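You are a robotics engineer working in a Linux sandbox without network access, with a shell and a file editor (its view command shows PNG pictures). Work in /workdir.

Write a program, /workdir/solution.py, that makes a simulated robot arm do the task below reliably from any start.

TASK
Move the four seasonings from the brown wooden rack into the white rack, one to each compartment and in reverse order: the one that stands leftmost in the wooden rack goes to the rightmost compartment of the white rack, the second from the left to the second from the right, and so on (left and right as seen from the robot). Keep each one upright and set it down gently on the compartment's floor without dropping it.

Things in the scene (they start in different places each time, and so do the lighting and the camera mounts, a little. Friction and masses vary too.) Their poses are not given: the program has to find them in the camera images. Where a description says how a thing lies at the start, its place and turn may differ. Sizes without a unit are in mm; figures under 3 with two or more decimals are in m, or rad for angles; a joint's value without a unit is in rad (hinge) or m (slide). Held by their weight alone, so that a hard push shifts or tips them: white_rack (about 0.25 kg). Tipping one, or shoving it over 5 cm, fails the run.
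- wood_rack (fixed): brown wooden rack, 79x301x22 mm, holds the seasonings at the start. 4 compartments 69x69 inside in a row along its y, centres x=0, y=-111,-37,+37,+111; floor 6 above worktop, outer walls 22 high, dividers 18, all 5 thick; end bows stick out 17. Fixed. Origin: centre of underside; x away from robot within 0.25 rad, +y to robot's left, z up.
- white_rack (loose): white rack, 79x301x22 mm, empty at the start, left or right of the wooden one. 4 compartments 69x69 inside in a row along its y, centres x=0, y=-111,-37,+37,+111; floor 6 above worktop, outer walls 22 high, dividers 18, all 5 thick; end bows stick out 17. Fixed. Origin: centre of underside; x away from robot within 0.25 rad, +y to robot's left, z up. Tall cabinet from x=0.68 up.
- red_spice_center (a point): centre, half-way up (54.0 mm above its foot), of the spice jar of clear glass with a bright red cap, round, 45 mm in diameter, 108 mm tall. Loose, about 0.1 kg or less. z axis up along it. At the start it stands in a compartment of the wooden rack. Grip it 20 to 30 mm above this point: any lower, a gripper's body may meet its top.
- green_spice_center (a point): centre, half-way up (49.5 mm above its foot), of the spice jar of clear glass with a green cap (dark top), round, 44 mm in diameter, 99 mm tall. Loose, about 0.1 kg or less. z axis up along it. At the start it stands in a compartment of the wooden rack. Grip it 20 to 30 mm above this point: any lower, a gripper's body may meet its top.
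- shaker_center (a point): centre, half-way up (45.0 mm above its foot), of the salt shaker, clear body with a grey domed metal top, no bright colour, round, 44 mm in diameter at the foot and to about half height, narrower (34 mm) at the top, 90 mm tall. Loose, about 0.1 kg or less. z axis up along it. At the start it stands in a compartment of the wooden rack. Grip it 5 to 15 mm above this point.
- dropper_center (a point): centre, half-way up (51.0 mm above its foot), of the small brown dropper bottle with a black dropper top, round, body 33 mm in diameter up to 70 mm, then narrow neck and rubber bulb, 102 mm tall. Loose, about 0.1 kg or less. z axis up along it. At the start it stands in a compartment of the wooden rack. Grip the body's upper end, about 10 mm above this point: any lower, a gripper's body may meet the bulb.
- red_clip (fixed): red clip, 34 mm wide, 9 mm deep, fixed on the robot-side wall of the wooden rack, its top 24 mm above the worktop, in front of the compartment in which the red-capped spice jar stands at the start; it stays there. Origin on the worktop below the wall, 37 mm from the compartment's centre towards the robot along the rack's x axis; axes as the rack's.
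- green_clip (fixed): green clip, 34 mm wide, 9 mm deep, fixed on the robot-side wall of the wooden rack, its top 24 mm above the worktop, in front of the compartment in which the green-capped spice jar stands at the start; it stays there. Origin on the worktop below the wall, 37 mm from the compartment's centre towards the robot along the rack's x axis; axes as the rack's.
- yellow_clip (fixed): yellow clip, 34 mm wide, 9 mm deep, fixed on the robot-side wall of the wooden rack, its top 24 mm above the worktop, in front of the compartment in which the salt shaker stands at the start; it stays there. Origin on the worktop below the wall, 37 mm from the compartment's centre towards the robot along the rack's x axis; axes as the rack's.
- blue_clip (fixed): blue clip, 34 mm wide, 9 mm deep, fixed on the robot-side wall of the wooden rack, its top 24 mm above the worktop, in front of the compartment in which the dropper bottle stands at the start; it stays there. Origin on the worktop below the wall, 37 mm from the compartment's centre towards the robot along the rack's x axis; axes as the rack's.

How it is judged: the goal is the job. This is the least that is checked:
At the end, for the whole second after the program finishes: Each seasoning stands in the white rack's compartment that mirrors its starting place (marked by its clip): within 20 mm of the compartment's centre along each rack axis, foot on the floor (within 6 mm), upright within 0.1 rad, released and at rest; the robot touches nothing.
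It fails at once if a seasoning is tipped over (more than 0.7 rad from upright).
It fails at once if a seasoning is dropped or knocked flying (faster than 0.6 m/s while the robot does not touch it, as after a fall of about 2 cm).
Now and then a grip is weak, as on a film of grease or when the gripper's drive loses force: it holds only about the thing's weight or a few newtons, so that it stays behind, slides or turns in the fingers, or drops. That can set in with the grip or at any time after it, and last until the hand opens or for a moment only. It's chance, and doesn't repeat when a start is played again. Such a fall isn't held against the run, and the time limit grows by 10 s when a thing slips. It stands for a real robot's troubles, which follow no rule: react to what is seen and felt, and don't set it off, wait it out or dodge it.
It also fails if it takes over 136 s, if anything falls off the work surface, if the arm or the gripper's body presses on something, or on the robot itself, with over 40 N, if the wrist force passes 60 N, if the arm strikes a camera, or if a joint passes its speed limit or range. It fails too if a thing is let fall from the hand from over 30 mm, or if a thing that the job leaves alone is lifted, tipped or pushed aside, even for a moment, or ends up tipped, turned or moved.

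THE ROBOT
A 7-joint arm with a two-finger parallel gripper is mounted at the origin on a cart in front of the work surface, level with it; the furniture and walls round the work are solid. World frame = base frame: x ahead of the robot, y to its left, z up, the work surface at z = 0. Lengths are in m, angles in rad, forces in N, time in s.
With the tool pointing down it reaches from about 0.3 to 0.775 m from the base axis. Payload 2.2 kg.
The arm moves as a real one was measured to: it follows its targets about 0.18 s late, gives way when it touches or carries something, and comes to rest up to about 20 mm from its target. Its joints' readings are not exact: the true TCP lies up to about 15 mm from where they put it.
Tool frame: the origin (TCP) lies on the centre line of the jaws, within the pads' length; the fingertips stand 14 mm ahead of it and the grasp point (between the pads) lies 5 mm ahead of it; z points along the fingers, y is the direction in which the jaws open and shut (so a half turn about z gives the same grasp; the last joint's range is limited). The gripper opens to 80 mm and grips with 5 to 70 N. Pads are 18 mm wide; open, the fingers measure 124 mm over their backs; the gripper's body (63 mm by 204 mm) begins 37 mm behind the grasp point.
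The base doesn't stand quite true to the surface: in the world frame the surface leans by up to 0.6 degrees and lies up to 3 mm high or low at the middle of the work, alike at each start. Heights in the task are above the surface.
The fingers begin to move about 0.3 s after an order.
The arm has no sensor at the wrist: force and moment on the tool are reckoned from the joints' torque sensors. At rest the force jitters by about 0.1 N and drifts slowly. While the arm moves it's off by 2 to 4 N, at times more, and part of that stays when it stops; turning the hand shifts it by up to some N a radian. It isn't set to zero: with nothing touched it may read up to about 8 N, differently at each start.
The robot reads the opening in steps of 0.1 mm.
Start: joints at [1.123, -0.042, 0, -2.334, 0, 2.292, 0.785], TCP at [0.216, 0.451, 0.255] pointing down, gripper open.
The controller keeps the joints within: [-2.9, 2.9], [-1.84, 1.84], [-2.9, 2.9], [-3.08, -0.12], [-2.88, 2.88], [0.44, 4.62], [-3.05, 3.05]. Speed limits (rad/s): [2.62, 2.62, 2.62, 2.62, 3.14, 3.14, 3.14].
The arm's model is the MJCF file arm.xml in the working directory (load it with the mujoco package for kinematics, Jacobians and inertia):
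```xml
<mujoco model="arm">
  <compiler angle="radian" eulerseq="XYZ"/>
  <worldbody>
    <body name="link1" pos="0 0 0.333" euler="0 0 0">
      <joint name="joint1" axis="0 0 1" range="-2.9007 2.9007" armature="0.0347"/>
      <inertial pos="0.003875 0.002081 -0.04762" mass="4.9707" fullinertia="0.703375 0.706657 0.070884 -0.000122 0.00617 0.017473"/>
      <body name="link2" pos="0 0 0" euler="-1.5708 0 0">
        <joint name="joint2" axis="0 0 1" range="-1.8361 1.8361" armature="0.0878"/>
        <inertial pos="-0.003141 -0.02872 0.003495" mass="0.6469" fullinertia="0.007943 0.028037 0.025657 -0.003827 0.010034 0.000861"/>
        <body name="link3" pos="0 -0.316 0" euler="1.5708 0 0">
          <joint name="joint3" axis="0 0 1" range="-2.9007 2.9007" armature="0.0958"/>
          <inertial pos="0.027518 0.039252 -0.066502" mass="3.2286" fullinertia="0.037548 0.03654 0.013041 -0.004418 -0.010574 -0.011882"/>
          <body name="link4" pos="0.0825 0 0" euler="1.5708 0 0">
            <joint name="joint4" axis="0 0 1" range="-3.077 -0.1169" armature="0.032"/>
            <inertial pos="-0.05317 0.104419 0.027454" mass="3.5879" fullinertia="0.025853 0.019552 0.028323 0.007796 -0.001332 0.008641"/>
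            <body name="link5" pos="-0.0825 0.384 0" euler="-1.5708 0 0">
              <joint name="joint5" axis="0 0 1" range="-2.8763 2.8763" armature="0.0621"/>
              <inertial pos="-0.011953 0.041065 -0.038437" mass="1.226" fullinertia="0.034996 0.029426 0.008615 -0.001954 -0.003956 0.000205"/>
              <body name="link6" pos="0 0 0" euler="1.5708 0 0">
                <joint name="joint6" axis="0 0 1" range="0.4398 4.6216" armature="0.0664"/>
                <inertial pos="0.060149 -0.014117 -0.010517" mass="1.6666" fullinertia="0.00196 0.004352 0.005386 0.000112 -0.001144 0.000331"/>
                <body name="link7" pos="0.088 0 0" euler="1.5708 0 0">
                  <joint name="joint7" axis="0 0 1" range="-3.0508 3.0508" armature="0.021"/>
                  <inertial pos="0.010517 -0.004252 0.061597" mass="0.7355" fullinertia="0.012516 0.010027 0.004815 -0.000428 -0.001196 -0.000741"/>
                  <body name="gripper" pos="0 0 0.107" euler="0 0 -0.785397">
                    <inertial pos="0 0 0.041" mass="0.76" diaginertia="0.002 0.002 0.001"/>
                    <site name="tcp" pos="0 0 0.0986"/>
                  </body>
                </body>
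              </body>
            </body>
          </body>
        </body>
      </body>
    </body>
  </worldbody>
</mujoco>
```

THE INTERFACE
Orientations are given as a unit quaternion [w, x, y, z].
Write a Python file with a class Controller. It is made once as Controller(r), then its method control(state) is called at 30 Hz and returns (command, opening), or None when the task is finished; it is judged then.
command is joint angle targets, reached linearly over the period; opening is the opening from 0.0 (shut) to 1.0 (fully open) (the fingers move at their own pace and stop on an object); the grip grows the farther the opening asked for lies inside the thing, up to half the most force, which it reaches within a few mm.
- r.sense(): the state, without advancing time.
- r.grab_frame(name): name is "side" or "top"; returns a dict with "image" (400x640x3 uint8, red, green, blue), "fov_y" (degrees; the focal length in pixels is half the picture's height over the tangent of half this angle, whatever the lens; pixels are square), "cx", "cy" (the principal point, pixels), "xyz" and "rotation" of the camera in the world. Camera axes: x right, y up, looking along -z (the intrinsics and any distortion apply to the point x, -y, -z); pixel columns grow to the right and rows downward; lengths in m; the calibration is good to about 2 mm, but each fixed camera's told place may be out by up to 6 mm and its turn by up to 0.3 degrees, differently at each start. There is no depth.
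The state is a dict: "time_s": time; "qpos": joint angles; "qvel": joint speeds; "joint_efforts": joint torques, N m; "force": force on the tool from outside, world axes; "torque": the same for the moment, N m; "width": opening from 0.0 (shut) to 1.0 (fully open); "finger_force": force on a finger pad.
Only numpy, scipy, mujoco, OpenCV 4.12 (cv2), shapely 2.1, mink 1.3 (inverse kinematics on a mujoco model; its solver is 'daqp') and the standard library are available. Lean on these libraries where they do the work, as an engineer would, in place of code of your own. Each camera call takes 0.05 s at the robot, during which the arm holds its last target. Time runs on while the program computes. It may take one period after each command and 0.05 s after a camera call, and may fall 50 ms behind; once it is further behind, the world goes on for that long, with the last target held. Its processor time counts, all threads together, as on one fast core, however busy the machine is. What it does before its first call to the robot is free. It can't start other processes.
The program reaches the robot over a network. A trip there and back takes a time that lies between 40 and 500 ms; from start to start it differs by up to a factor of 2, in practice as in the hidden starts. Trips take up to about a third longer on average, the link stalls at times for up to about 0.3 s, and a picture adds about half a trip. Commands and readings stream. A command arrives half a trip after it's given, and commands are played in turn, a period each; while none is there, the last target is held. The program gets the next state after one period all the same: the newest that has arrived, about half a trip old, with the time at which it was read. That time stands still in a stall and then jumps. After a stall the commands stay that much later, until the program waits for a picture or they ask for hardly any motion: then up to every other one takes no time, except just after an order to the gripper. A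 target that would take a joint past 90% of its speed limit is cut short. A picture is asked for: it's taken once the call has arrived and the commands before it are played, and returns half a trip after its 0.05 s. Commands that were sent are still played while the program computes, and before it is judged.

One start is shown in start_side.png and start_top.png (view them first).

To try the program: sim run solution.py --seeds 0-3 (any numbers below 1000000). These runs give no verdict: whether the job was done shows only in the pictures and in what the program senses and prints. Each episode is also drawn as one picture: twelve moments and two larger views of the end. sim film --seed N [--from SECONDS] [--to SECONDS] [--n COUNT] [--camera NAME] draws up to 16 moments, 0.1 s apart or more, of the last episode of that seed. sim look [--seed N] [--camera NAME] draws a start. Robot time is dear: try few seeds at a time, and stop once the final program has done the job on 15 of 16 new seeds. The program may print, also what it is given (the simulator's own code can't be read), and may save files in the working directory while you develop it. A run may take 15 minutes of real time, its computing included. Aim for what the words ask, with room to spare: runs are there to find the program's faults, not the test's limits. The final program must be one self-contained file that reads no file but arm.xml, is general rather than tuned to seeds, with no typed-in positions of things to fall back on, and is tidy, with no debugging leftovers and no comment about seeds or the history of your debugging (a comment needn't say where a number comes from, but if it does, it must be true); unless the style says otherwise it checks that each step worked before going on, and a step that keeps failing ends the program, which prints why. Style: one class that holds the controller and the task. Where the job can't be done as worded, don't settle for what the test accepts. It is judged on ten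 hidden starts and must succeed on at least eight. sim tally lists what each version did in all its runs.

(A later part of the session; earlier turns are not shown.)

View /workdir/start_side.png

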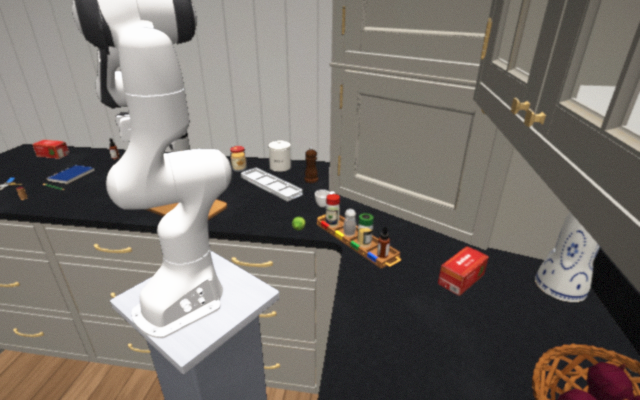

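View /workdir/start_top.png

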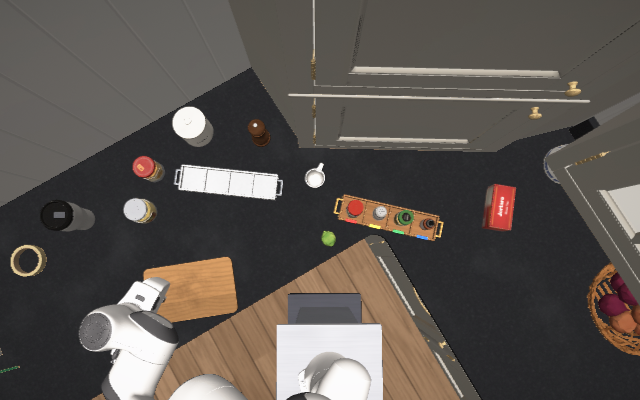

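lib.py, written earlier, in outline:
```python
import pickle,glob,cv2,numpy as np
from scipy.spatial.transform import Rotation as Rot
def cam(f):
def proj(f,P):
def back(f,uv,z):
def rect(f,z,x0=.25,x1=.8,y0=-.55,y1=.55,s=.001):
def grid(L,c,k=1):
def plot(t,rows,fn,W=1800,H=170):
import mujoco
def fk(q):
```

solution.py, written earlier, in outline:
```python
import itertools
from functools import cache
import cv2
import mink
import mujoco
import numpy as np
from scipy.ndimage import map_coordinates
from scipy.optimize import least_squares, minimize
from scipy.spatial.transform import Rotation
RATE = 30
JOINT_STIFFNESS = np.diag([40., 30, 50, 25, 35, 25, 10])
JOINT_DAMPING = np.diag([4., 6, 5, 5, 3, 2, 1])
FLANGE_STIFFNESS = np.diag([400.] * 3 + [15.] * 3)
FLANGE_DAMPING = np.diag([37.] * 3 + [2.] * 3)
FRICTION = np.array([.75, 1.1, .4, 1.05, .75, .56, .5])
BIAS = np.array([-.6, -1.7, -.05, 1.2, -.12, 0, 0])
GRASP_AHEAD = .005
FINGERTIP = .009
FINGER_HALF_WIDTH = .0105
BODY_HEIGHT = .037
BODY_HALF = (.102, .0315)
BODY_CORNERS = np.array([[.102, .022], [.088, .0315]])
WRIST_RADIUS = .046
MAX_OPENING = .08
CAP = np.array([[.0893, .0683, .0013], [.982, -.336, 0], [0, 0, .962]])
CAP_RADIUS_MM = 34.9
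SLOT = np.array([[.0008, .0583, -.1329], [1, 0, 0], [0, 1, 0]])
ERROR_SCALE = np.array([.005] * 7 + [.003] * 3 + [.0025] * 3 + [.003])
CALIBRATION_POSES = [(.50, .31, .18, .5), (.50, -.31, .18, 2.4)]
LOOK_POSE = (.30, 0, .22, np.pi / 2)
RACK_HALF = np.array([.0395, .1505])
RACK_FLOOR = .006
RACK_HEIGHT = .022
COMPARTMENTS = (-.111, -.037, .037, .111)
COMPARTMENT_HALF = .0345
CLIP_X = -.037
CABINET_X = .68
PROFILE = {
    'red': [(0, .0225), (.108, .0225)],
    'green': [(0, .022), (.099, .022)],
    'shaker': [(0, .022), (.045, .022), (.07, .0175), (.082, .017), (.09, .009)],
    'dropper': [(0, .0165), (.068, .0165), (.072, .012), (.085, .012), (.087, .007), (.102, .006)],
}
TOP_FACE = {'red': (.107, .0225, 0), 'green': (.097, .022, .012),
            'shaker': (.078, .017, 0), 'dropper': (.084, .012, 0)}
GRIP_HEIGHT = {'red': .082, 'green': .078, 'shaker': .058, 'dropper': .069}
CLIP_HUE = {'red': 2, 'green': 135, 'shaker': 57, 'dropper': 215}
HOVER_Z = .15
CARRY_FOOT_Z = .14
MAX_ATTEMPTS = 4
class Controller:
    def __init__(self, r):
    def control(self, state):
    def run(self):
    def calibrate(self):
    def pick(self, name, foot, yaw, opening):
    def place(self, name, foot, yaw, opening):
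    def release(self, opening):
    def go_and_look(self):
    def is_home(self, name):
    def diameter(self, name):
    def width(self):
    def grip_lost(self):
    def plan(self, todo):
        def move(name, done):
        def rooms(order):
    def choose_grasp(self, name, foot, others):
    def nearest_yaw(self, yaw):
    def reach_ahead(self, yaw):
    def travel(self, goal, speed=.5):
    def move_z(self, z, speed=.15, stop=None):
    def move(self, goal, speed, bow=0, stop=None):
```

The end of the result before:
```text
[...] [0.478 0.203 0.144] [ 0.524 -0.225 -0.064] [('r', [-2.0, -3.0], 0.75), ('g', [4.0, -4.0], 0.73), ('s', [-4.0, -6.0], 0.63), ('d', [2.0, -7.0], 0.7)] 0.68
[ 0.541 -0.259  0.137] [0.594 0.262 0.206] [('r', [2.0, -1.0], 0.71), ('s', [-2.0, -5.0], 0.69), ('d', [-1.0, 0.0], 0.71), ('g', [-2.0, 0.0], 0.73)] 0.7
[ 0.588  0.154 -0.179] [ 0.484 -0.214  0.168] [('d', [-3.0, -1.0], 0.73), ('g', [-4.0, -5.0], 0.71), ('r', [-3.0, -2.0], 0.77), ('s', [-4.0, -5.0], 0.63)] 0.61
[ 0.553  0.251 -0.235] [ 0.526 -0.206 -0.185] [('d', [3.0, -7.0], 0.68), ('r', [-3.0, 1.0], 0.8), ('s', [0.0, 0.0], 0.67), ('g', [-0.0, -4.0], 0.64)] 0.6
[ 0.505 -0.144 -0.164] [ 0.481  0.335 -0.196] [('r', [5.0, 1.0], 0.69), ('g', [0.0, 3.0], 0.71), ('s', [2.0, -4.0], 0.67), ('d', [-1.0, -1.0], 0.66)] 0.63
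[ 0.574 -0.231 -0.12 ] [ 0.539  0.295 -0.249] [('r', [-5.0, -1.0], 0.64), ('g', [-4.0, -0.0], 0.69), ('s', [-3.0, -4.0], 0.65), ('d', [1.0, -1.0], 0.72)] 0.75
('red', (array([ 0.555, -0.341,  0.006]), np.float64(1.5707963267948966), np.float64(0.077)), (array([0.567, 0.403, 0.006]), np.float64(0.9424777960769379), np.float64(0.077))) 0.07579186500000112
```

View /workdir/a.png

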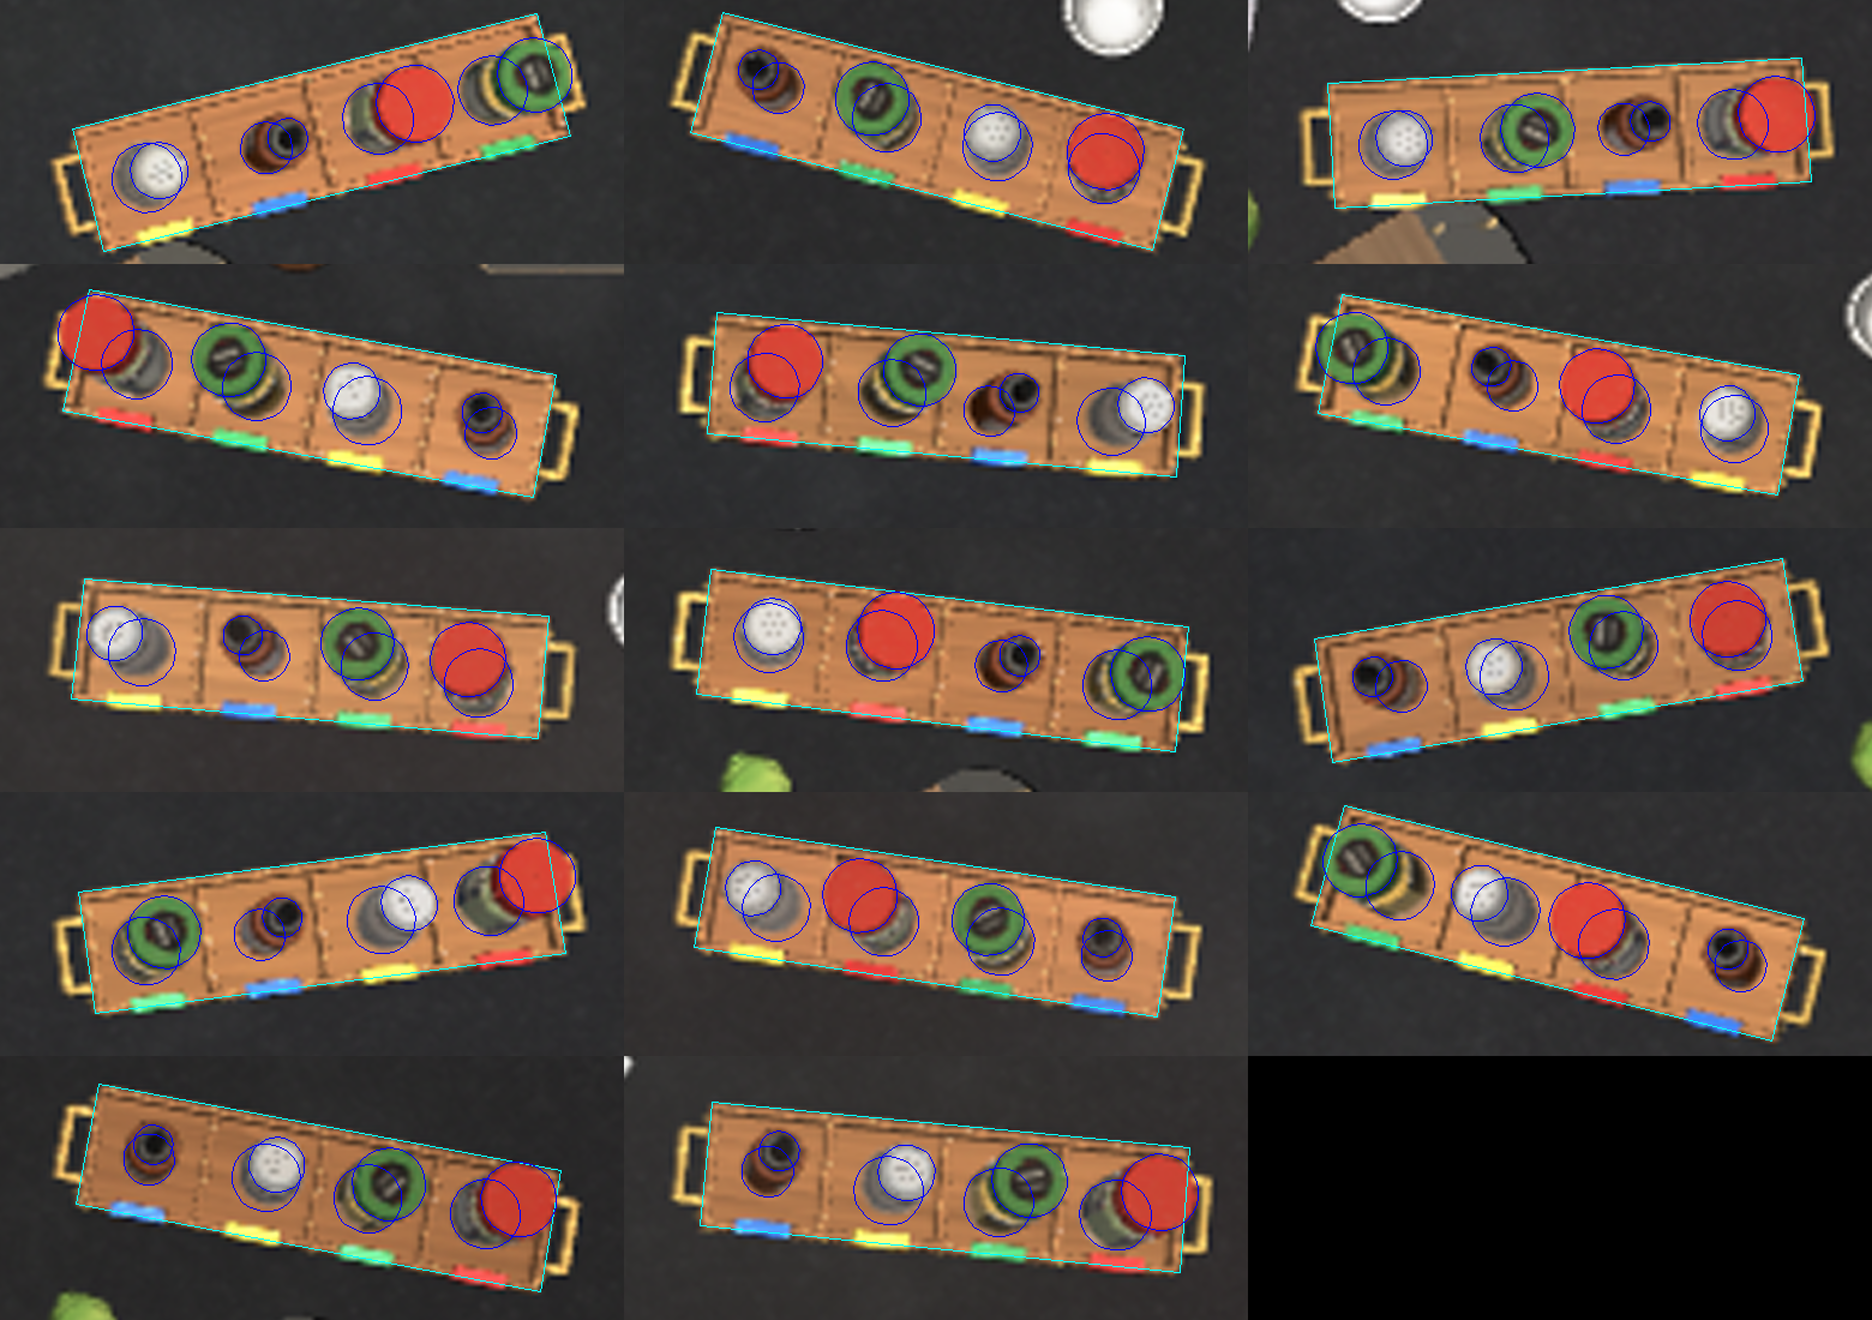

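```bash
cd /workdir; cat > devtail.py <<'E'

import pickle, time
_Base=Controller
class Controller(_Base):
    def __init__(s,r):
        s.log=[];s.frames=[];s.ev=[]
        class R:
            def sense(_): return r.sense()
            def grab_frame(_,n):
                f=r.grab_frame(n);s.frames.append((s.state['time_s'],n,f,r.sense()['qpos']));return f
        super().__init__(R())
    def say(s,*a): print('%.1f'%s.state['time_s'],*a)
    def fit_errors(s):
        super().fit_errors();s.say('err',(s.errors*1e3).round(1).tolist(),''.join(str(x[2]) for x in s.sightings))
    def find_seasonings(s,f):
        try: return super().find_seasonings(f)
        finally:
            s.say('see',[(n[0],round(float(s.scores.get(n,0)),2),*( [((s.feet[n]-s.homes[n])[:2]*1e3).round(1).tolist()] if np.linalg.norm(s.feet[n]-s.homes[n])<.04 else [])) for n in PROFILE])
    def plan(s,todo):
        r=super().plan(todo);s.say('plan',r[0],[(np.round(x[0][:2],3).tolist(),round(np.degrees(x[1])),round(x[2]*1e3)) for x in r[1:]]);return r
    def touch_down(s,z,*a,**k):
        r=yield from super().touch_down(z,*a,**k);s.say('touch',r,'z-low %.1f cmd %.1f w %.1f ff %.1f'%((s.measured_pose()[2]-z)*1e3,(s.pose[2]-z)*1e3,s.width()*1e3,s.state['finger_force']),'gw %.1f'%(getattr(s,'grip_width',0)*1e3));return r
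    def control(s,st):
        out=None
        try:
            out=super().control(st)
            s.log.append((st,s.pose.copy(),s.opening,s.measured_pose(),s.trim.copy()))
            return out
        finally:
            if out is None or len(s.log)%900==0:
                s.fn=getattr(s,'fn','/workdir/data/run_%d.pkl'%time.time_ns())
                pickle.dump(dict(log=s.log,frames=s.frames,errors=s.errors),open(s.fn,'wb'))
                if out is None: print(s.fn)
E
cat solution.py devtail.py > dev.py; time sim run dev.py --seeds 0-1
```

```text
seed 0: ran (74.69 s, 1.07 s of it while the program computed)
  peaks (forces smoothed over 0.04 s; joint_speed as a share of its limit): {'wrist_N': 3.47, 'joint_speed': 0.74}
  printed:
    6.2 err [-0.9, 4.3, 3.4, 0.1, 7.6, -8.2, -2.7, -3.6, -1.0, -1.1, -1.0, -0.5, 0.5, 0.0] 01010101
    6.2 see [('r', 0.79), ('g', 0.76), ('s', 0.62), ('d', 0.65)]
    9.4 touch True z-low 19.4 cmd 16.2 w 0.4 ff 1.2 gw 0.0
    9.4 err [-0.9, 4.7, 3.5, -0.0, 7.6, -7.9, -2.8, -3.5, -1.1, -1.3, -0.9, -0.4, 0.5, 1.1] 01010101
    9.4 see [('r', 0.79), ('g', 0.76), ('s', 0.62), ('d', 0.65)]
    10.1 plan red [([0.514, 0.009], 90, 77), ([0.517, -0.163], 90, 77)]
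    20.2 touch True z-low 9.2 cmd 4.0 w 43.5 ff 34.9 gw 43.5
    23.4 see [('r', 0.81, [-2.0, 3.0]), ('g', 0.75), ('s', 0.61), ('d', 0.64)]
    23.4 plan green [([0.546, 0.147], 90, 76), ([0.533, -0.31], 90, 76)]
    37.5 touch True z-low 6.4 cmd 0.4 w 42.0 ff 34.9 gw 42.1
    40.8 see [('r', 0.81, [-2.0, 3.0]), ('g', 0.74, [-2.0, 6.0]), ('s', 0.61), ('d', 0.64)]
    40.8 plan shaker [([0.528, 0.075], 90, 76), ([0.525, -0.236], 96, 76)]
    The grip on shaker is 35 mm wide: letting go.
    49.1 see [('r', 0.81, [-2.0, 3.0]), ('g', 0.74, [-2.0, 6.0]), ('s', 0.62), ('d', 0.64)]
    49.1 plan shaker [([0.525, 0.074], 90, 76), ([0.525, -0.236], 96, 76)]
    The grip on shaker is 35 mm wide: letting go.
    57.0 see [('r', 0.81, [-2.0, 3.0]), ('g', 0.74, [-2.0, 6.0]), ('s', 0.62), ('d', 0.64)]
    57.0 plan shaker [([0.523, 0.074], 90, 76), ([0.525, -0.236], 96, 76)]
    The grip on shaker is 34 mm wide: letting go.
    64.5 see [('r', 0.82, [-2.0, 3.0]), ('g', 0.75, [-2.0, 6.0]), ('s', 0.6), ('d', 0.64)]
    64.5 plan shaker [([0.521, 0.074], 90, 76), ([0.525, -0.236], 96, 76)]
    The grip on shaker is 35 mm wide: letting go.
    73.1 see [('r', 0.81, [-2.0, 3.0]), ('g', 0.74, [-2.0, 6.0]), ('s', 0.59), ('d', 0.64)]
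    73.1 plan shaker [([0.52, 0.073], 90, 76), ([0.525, -0.236], 96, 76)]
    Giving up: shaker is not in its compartment after 4 attempts
    /workdir/data/run_1799221972926720873.pkl
seed 1: ran (76.63 s, 0.85 s of it while the program computed)
  peaks (forces smoothed over 0.04 s; joint_speed as a share of its limit): {'wrist_N': 6.78, 'joint_speed': 0.74}
  printed:
    6.1 err [1.4, 3.6, 4.7, -3.1, 7.7, -4.5, -2.1, 0.6, -2.3, 1.2, -3.8, -3.1, 0.2, -0.0] 01010101
    6.1 see [('r', 0.79), ('g', 0.63), ('s', 0.74), ('d', 0.65)]
    10.2 touch True z-low 16.3 cmd 7.2 w 0.4 ff 3.2 gw 0.0
    10.2 err [1.4, 3.1, 4.7, -3.0, 7.7, -5.0, -2.0, 0.5, -2.3, 1.5, -3.8, -3.3, 0.2, -1.3] 01010101
    10.2 see [('r', 0.8), ('g', 0.63), ('s', 0.74), ('d', 0.65)]
    10.9 plan red [([0.498, -0.273], 90, 77), ([0.504, 0.296], 90, 77)]
    22.6 touch True z-low 15.5 cmd 10.0 w 42.9 ff 35.0 gw 42.9
    25.7 see [('r', 0.79, [-2.0, -7.0]), ('g', 0.63), ('s', 0.74), ('d', 0.6)]
    25.7 plan green [([0.515, -0.346], 90, 76), ([0.508, 0.37], 90, 76)]
    40.2 touch True z-low 23.4 cmd 16.0 w 42.2 ff 35.0 gw 42.0
    43.5 see [('r', 0.79, [-2.0, -6.0]), ('g', 0.73, [-3.0, -6.0]), ('s', 0.71), ('d', 0.6)]
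    43.5 plan shaker [([0.464, -0.124], 90, 76), ([0.497, 0.148], 90, 76)]
    The grip on shaker is 35 mm wide: letting go.
    51.6 see [('r', 0.79, [-2.0, -7.0]), ('g', 0.74, [-3.0, -6.0]), ('s', 0.72), ('d', 0.6)]
    51.6 plan shaker [([0.463, -0.124], 90, 76), ([0.497, 0.148], 90, 76)]
    The grip on shaker is 35 mm wide: letting go.
    60.3 see [('r', 0.79, [-2.0, -6.0]), ('g', 0.74, [-3.0, -6.0]), ('s', 0.7), ('d', 0.6)]
    60.3 plan shaker [([0.461, -0.124], 90, 76), ([0.497, 0.148], 90, 76)]
    The grip on shaker is 35 mm wide: letting go.
    67.8 see [('r', 0.79, [-2.0, -7.0]), ('g', 0.74, [-3.0, -6.0]), ('s', 0.7), ('d', 0.6)]
    67.8 plan shaker [([0.459, -0.124], 90, 76), ([0.497, 0.148], 90, 76)]
    The grip on shaker is 35 mm wide: letting go.
    75.0 see [('r', 0.79, [-2.0, -6.0]), ('g', 0.74, [-3.0, -6.0]), ('s', 0.67), ('d', 0.6)]
    75.0 plan shaker [([0.458, -0.124], 90, 76), ([0.497, 0.148], 90, 76)]
    Giving up: shaker is not in its compartment after 4 attempts
    /workdir/data/run_1799221963447843451.pkl
seed 0 drawn, picture: /workdir/pics/film_25_0.png
seed 1 drawn, picture: /workdir/pics/film_25_1.png
2 run

real	2m31.278s
user	0m0.050s
sys	0m0.027s
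```

```bash
cd /workdir; cat > t2.py <<'E'
from lib import *
import solution as S,sys
D=pickle.load(open(sys.argv[1],'rb'));log=D['log']
t=np.array([l[0]['time_s'] for l in log]);k=(t>float(sys.argv[2]))&(t<float(sys.argv[3]))
L=[l for l,x in zip(log,k) if x];t=t[k]
P=np.array([l[1] for l in L]);M=np.array([l[3] for l in L])
tilt=[fk(l[0]['qpos']+D['errors'][:7])[1][:2,2] for l in L]
plot(t,[('z',np.c_[P[:,2],M[:,2]]),('xy',np.c_[P[:,:2],M[:,:2]]),('err',(M-P)[:,:3].clip(-.01,.01)),('tilt',tilt),('F',[l[0]['force'] for l in L]),('T',[l[0]['torque'] for l in L]),('w',[(l[0]['width']*80,l[2]*1e3) for l in L]),('ff',[l[0]['finger_force'] for l in L]),('trim',[l[4] for l in L])],'a.png')
E
python t2.py data/run_1799221963447843451.pkl 6 44; sim film --seed 1 --from 28 --to 42 --n 16
```

View /workdir/a.png

View /workdir/pics/film_25_1.png

```text
picture: /workdir/pics/part_0_1.png
```

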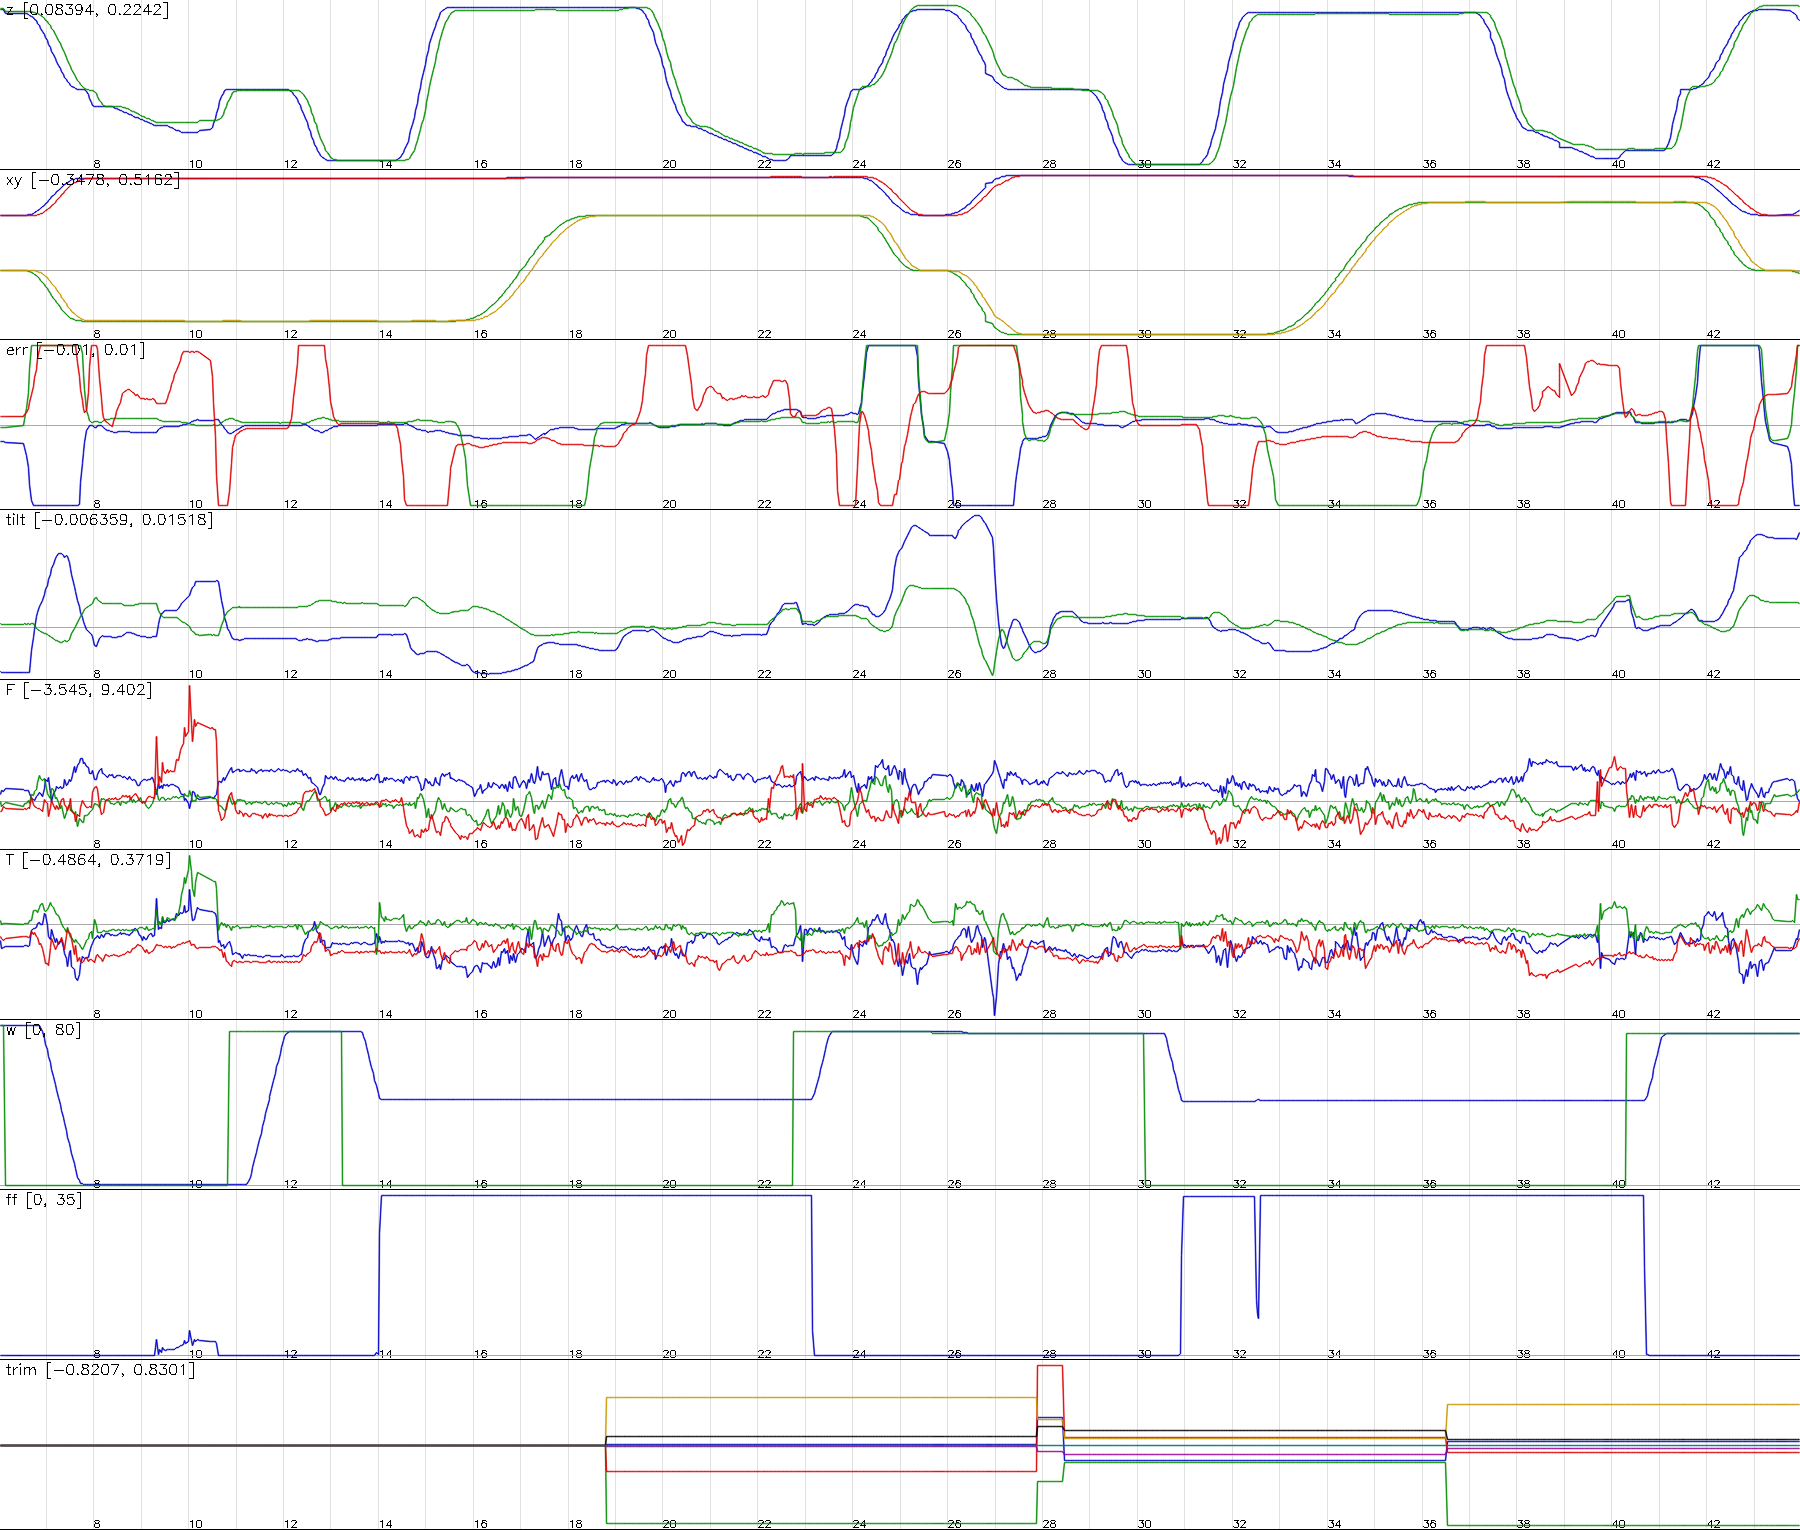

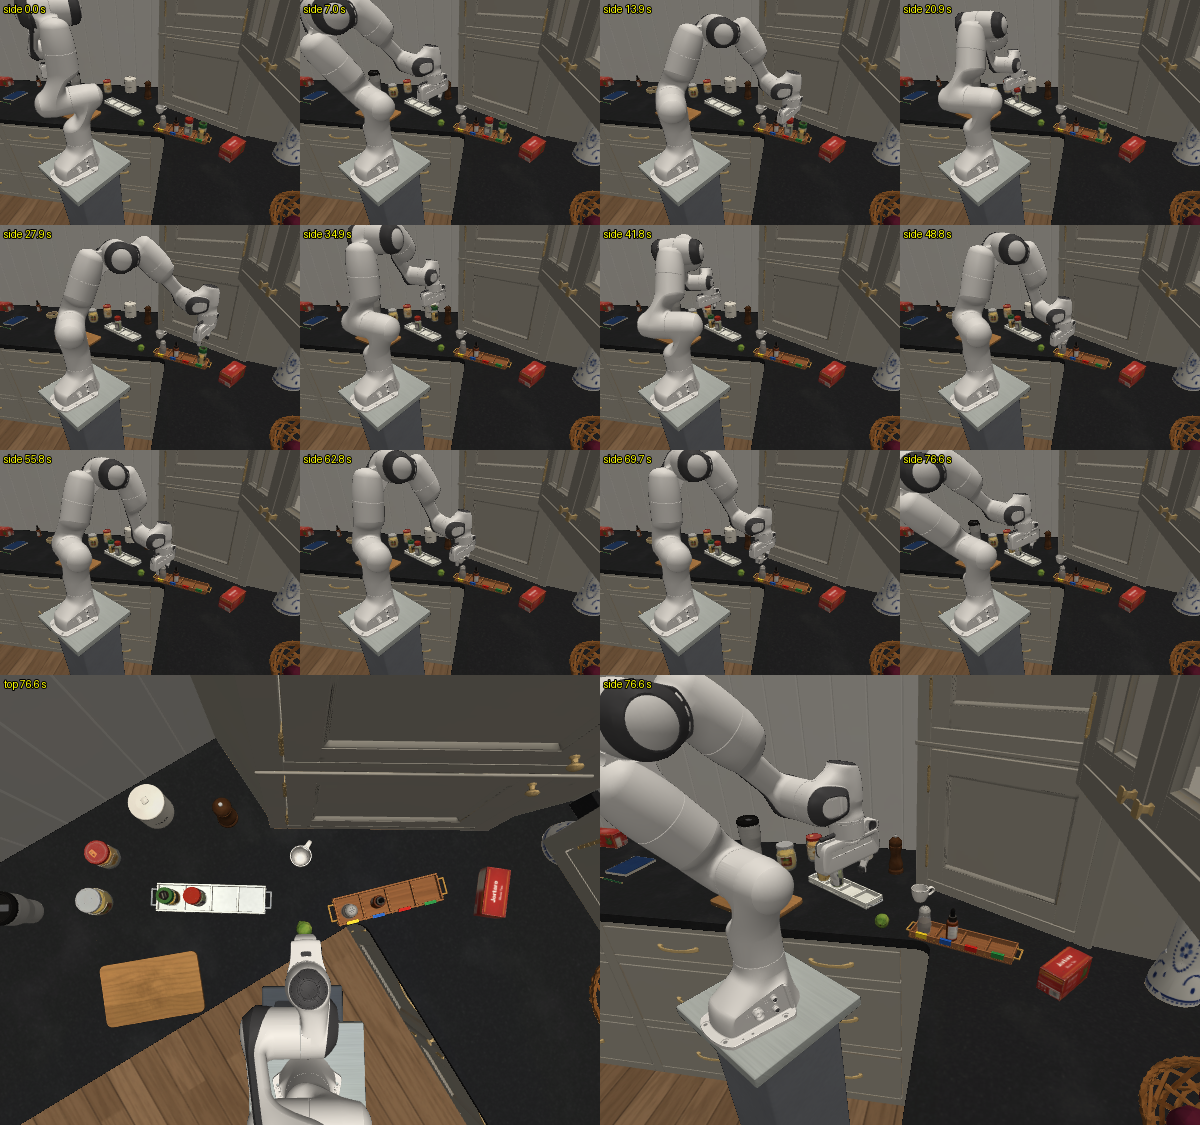

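```bash
cd /workdir; cat > t3.py <<'E'
from lib import *
import solution as S
from scipy.ndimage import map_coordinates
out=[]
for fn in sorted(glob.glob('data/cap_*')):
    d=pickle.load(open(fn,'rb'));f=d['top'][0];c=S.Controller(None);c.survey(f)
    im=f['image'].astype(float).mean(2)
    row=[]
    for r in (c.white,c.wood):
        # bow centre lines and end edges
        ys=np.arange(-.185,.185,.0002)
        P=c.on_rack(r,np.dstack(np.broadcast_arrays(np.linspace(-.012,.012,13)[:,None],ys)),.019)
        uv=c.project(f,P);v=map_coordinates(im,[uv[...,1],uv[...,0]],order=1).mean(0)
        b=[]
        for s in(-1,1):
            k=abs(ys*s-.165)<.008;w=np.clip(v[k]-v[k].min()-15,0,None);b.append(w@ys[k]/w.sum())
        row+=[r[1],(b[1]-b[0])*1e3]
    # clip spacing
    hsv=cv2.cvtColor(np.float32(f['image']),cv2.COLOR_RGB2HSV);C=[]
    for n,y in zip(c.feet,S.COMPARTMENTS):
        g=c.plane((-.037,y),(.003,.026),.0005,0)[...,:2];uv=c.project(f,c.on_rack(c.wood,g,.024))
        p=c.sample(np.float32(f['image']),uv).mean(0);bg=(p[:4].mean(0)+p[-4:].mean(0))/2;fg=p[42:62].mean(0)
        w=((p-bg)@(fg-bg)/((fg-bg)@(fg-bg))).clip(0,1);C.append(w@g[0,:,1]/w.sum())
    row.append(np.polyfit(S.COMPARTMENTS,C,1)[0]);out.append(row)
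out=np.array(out);print(out[np.argsort(out[:,2])].round(4))
E
python t3.py
```

```text
[[  0.308 330.086  -0.268 327.612   0.993]
 [  0.262 330.889  -0.259 328.085   1.   ]
 [  0.295 331.585  -0.231 328.716   0.999]
 [  0.266 330.33   -0.226 326.653   0.994]
 [  0.141 330.389  -0.224 329.404   0.998]
 [  0.335 330.874  -0.144 328.133   0.997]
 [  0.287 330.331  -0.119 328.445   1.   ]
 [ -0.272 328.516   0.117 330.442   1.001]
 [ -0.214 327.562   0.154 330.141   1.002]
 [ -0.294 328.71    0.189 330.93    1.008]
 [ -0.252 328.625   0.19  330.032   1.003]
 [ -0.225 329.195   0.203 330.756   1.001]
 [ -0.286 326.629   0.205 328.365   0.998]
 [ -0.206 328.312   0.251 330.234   1.   ]]
```

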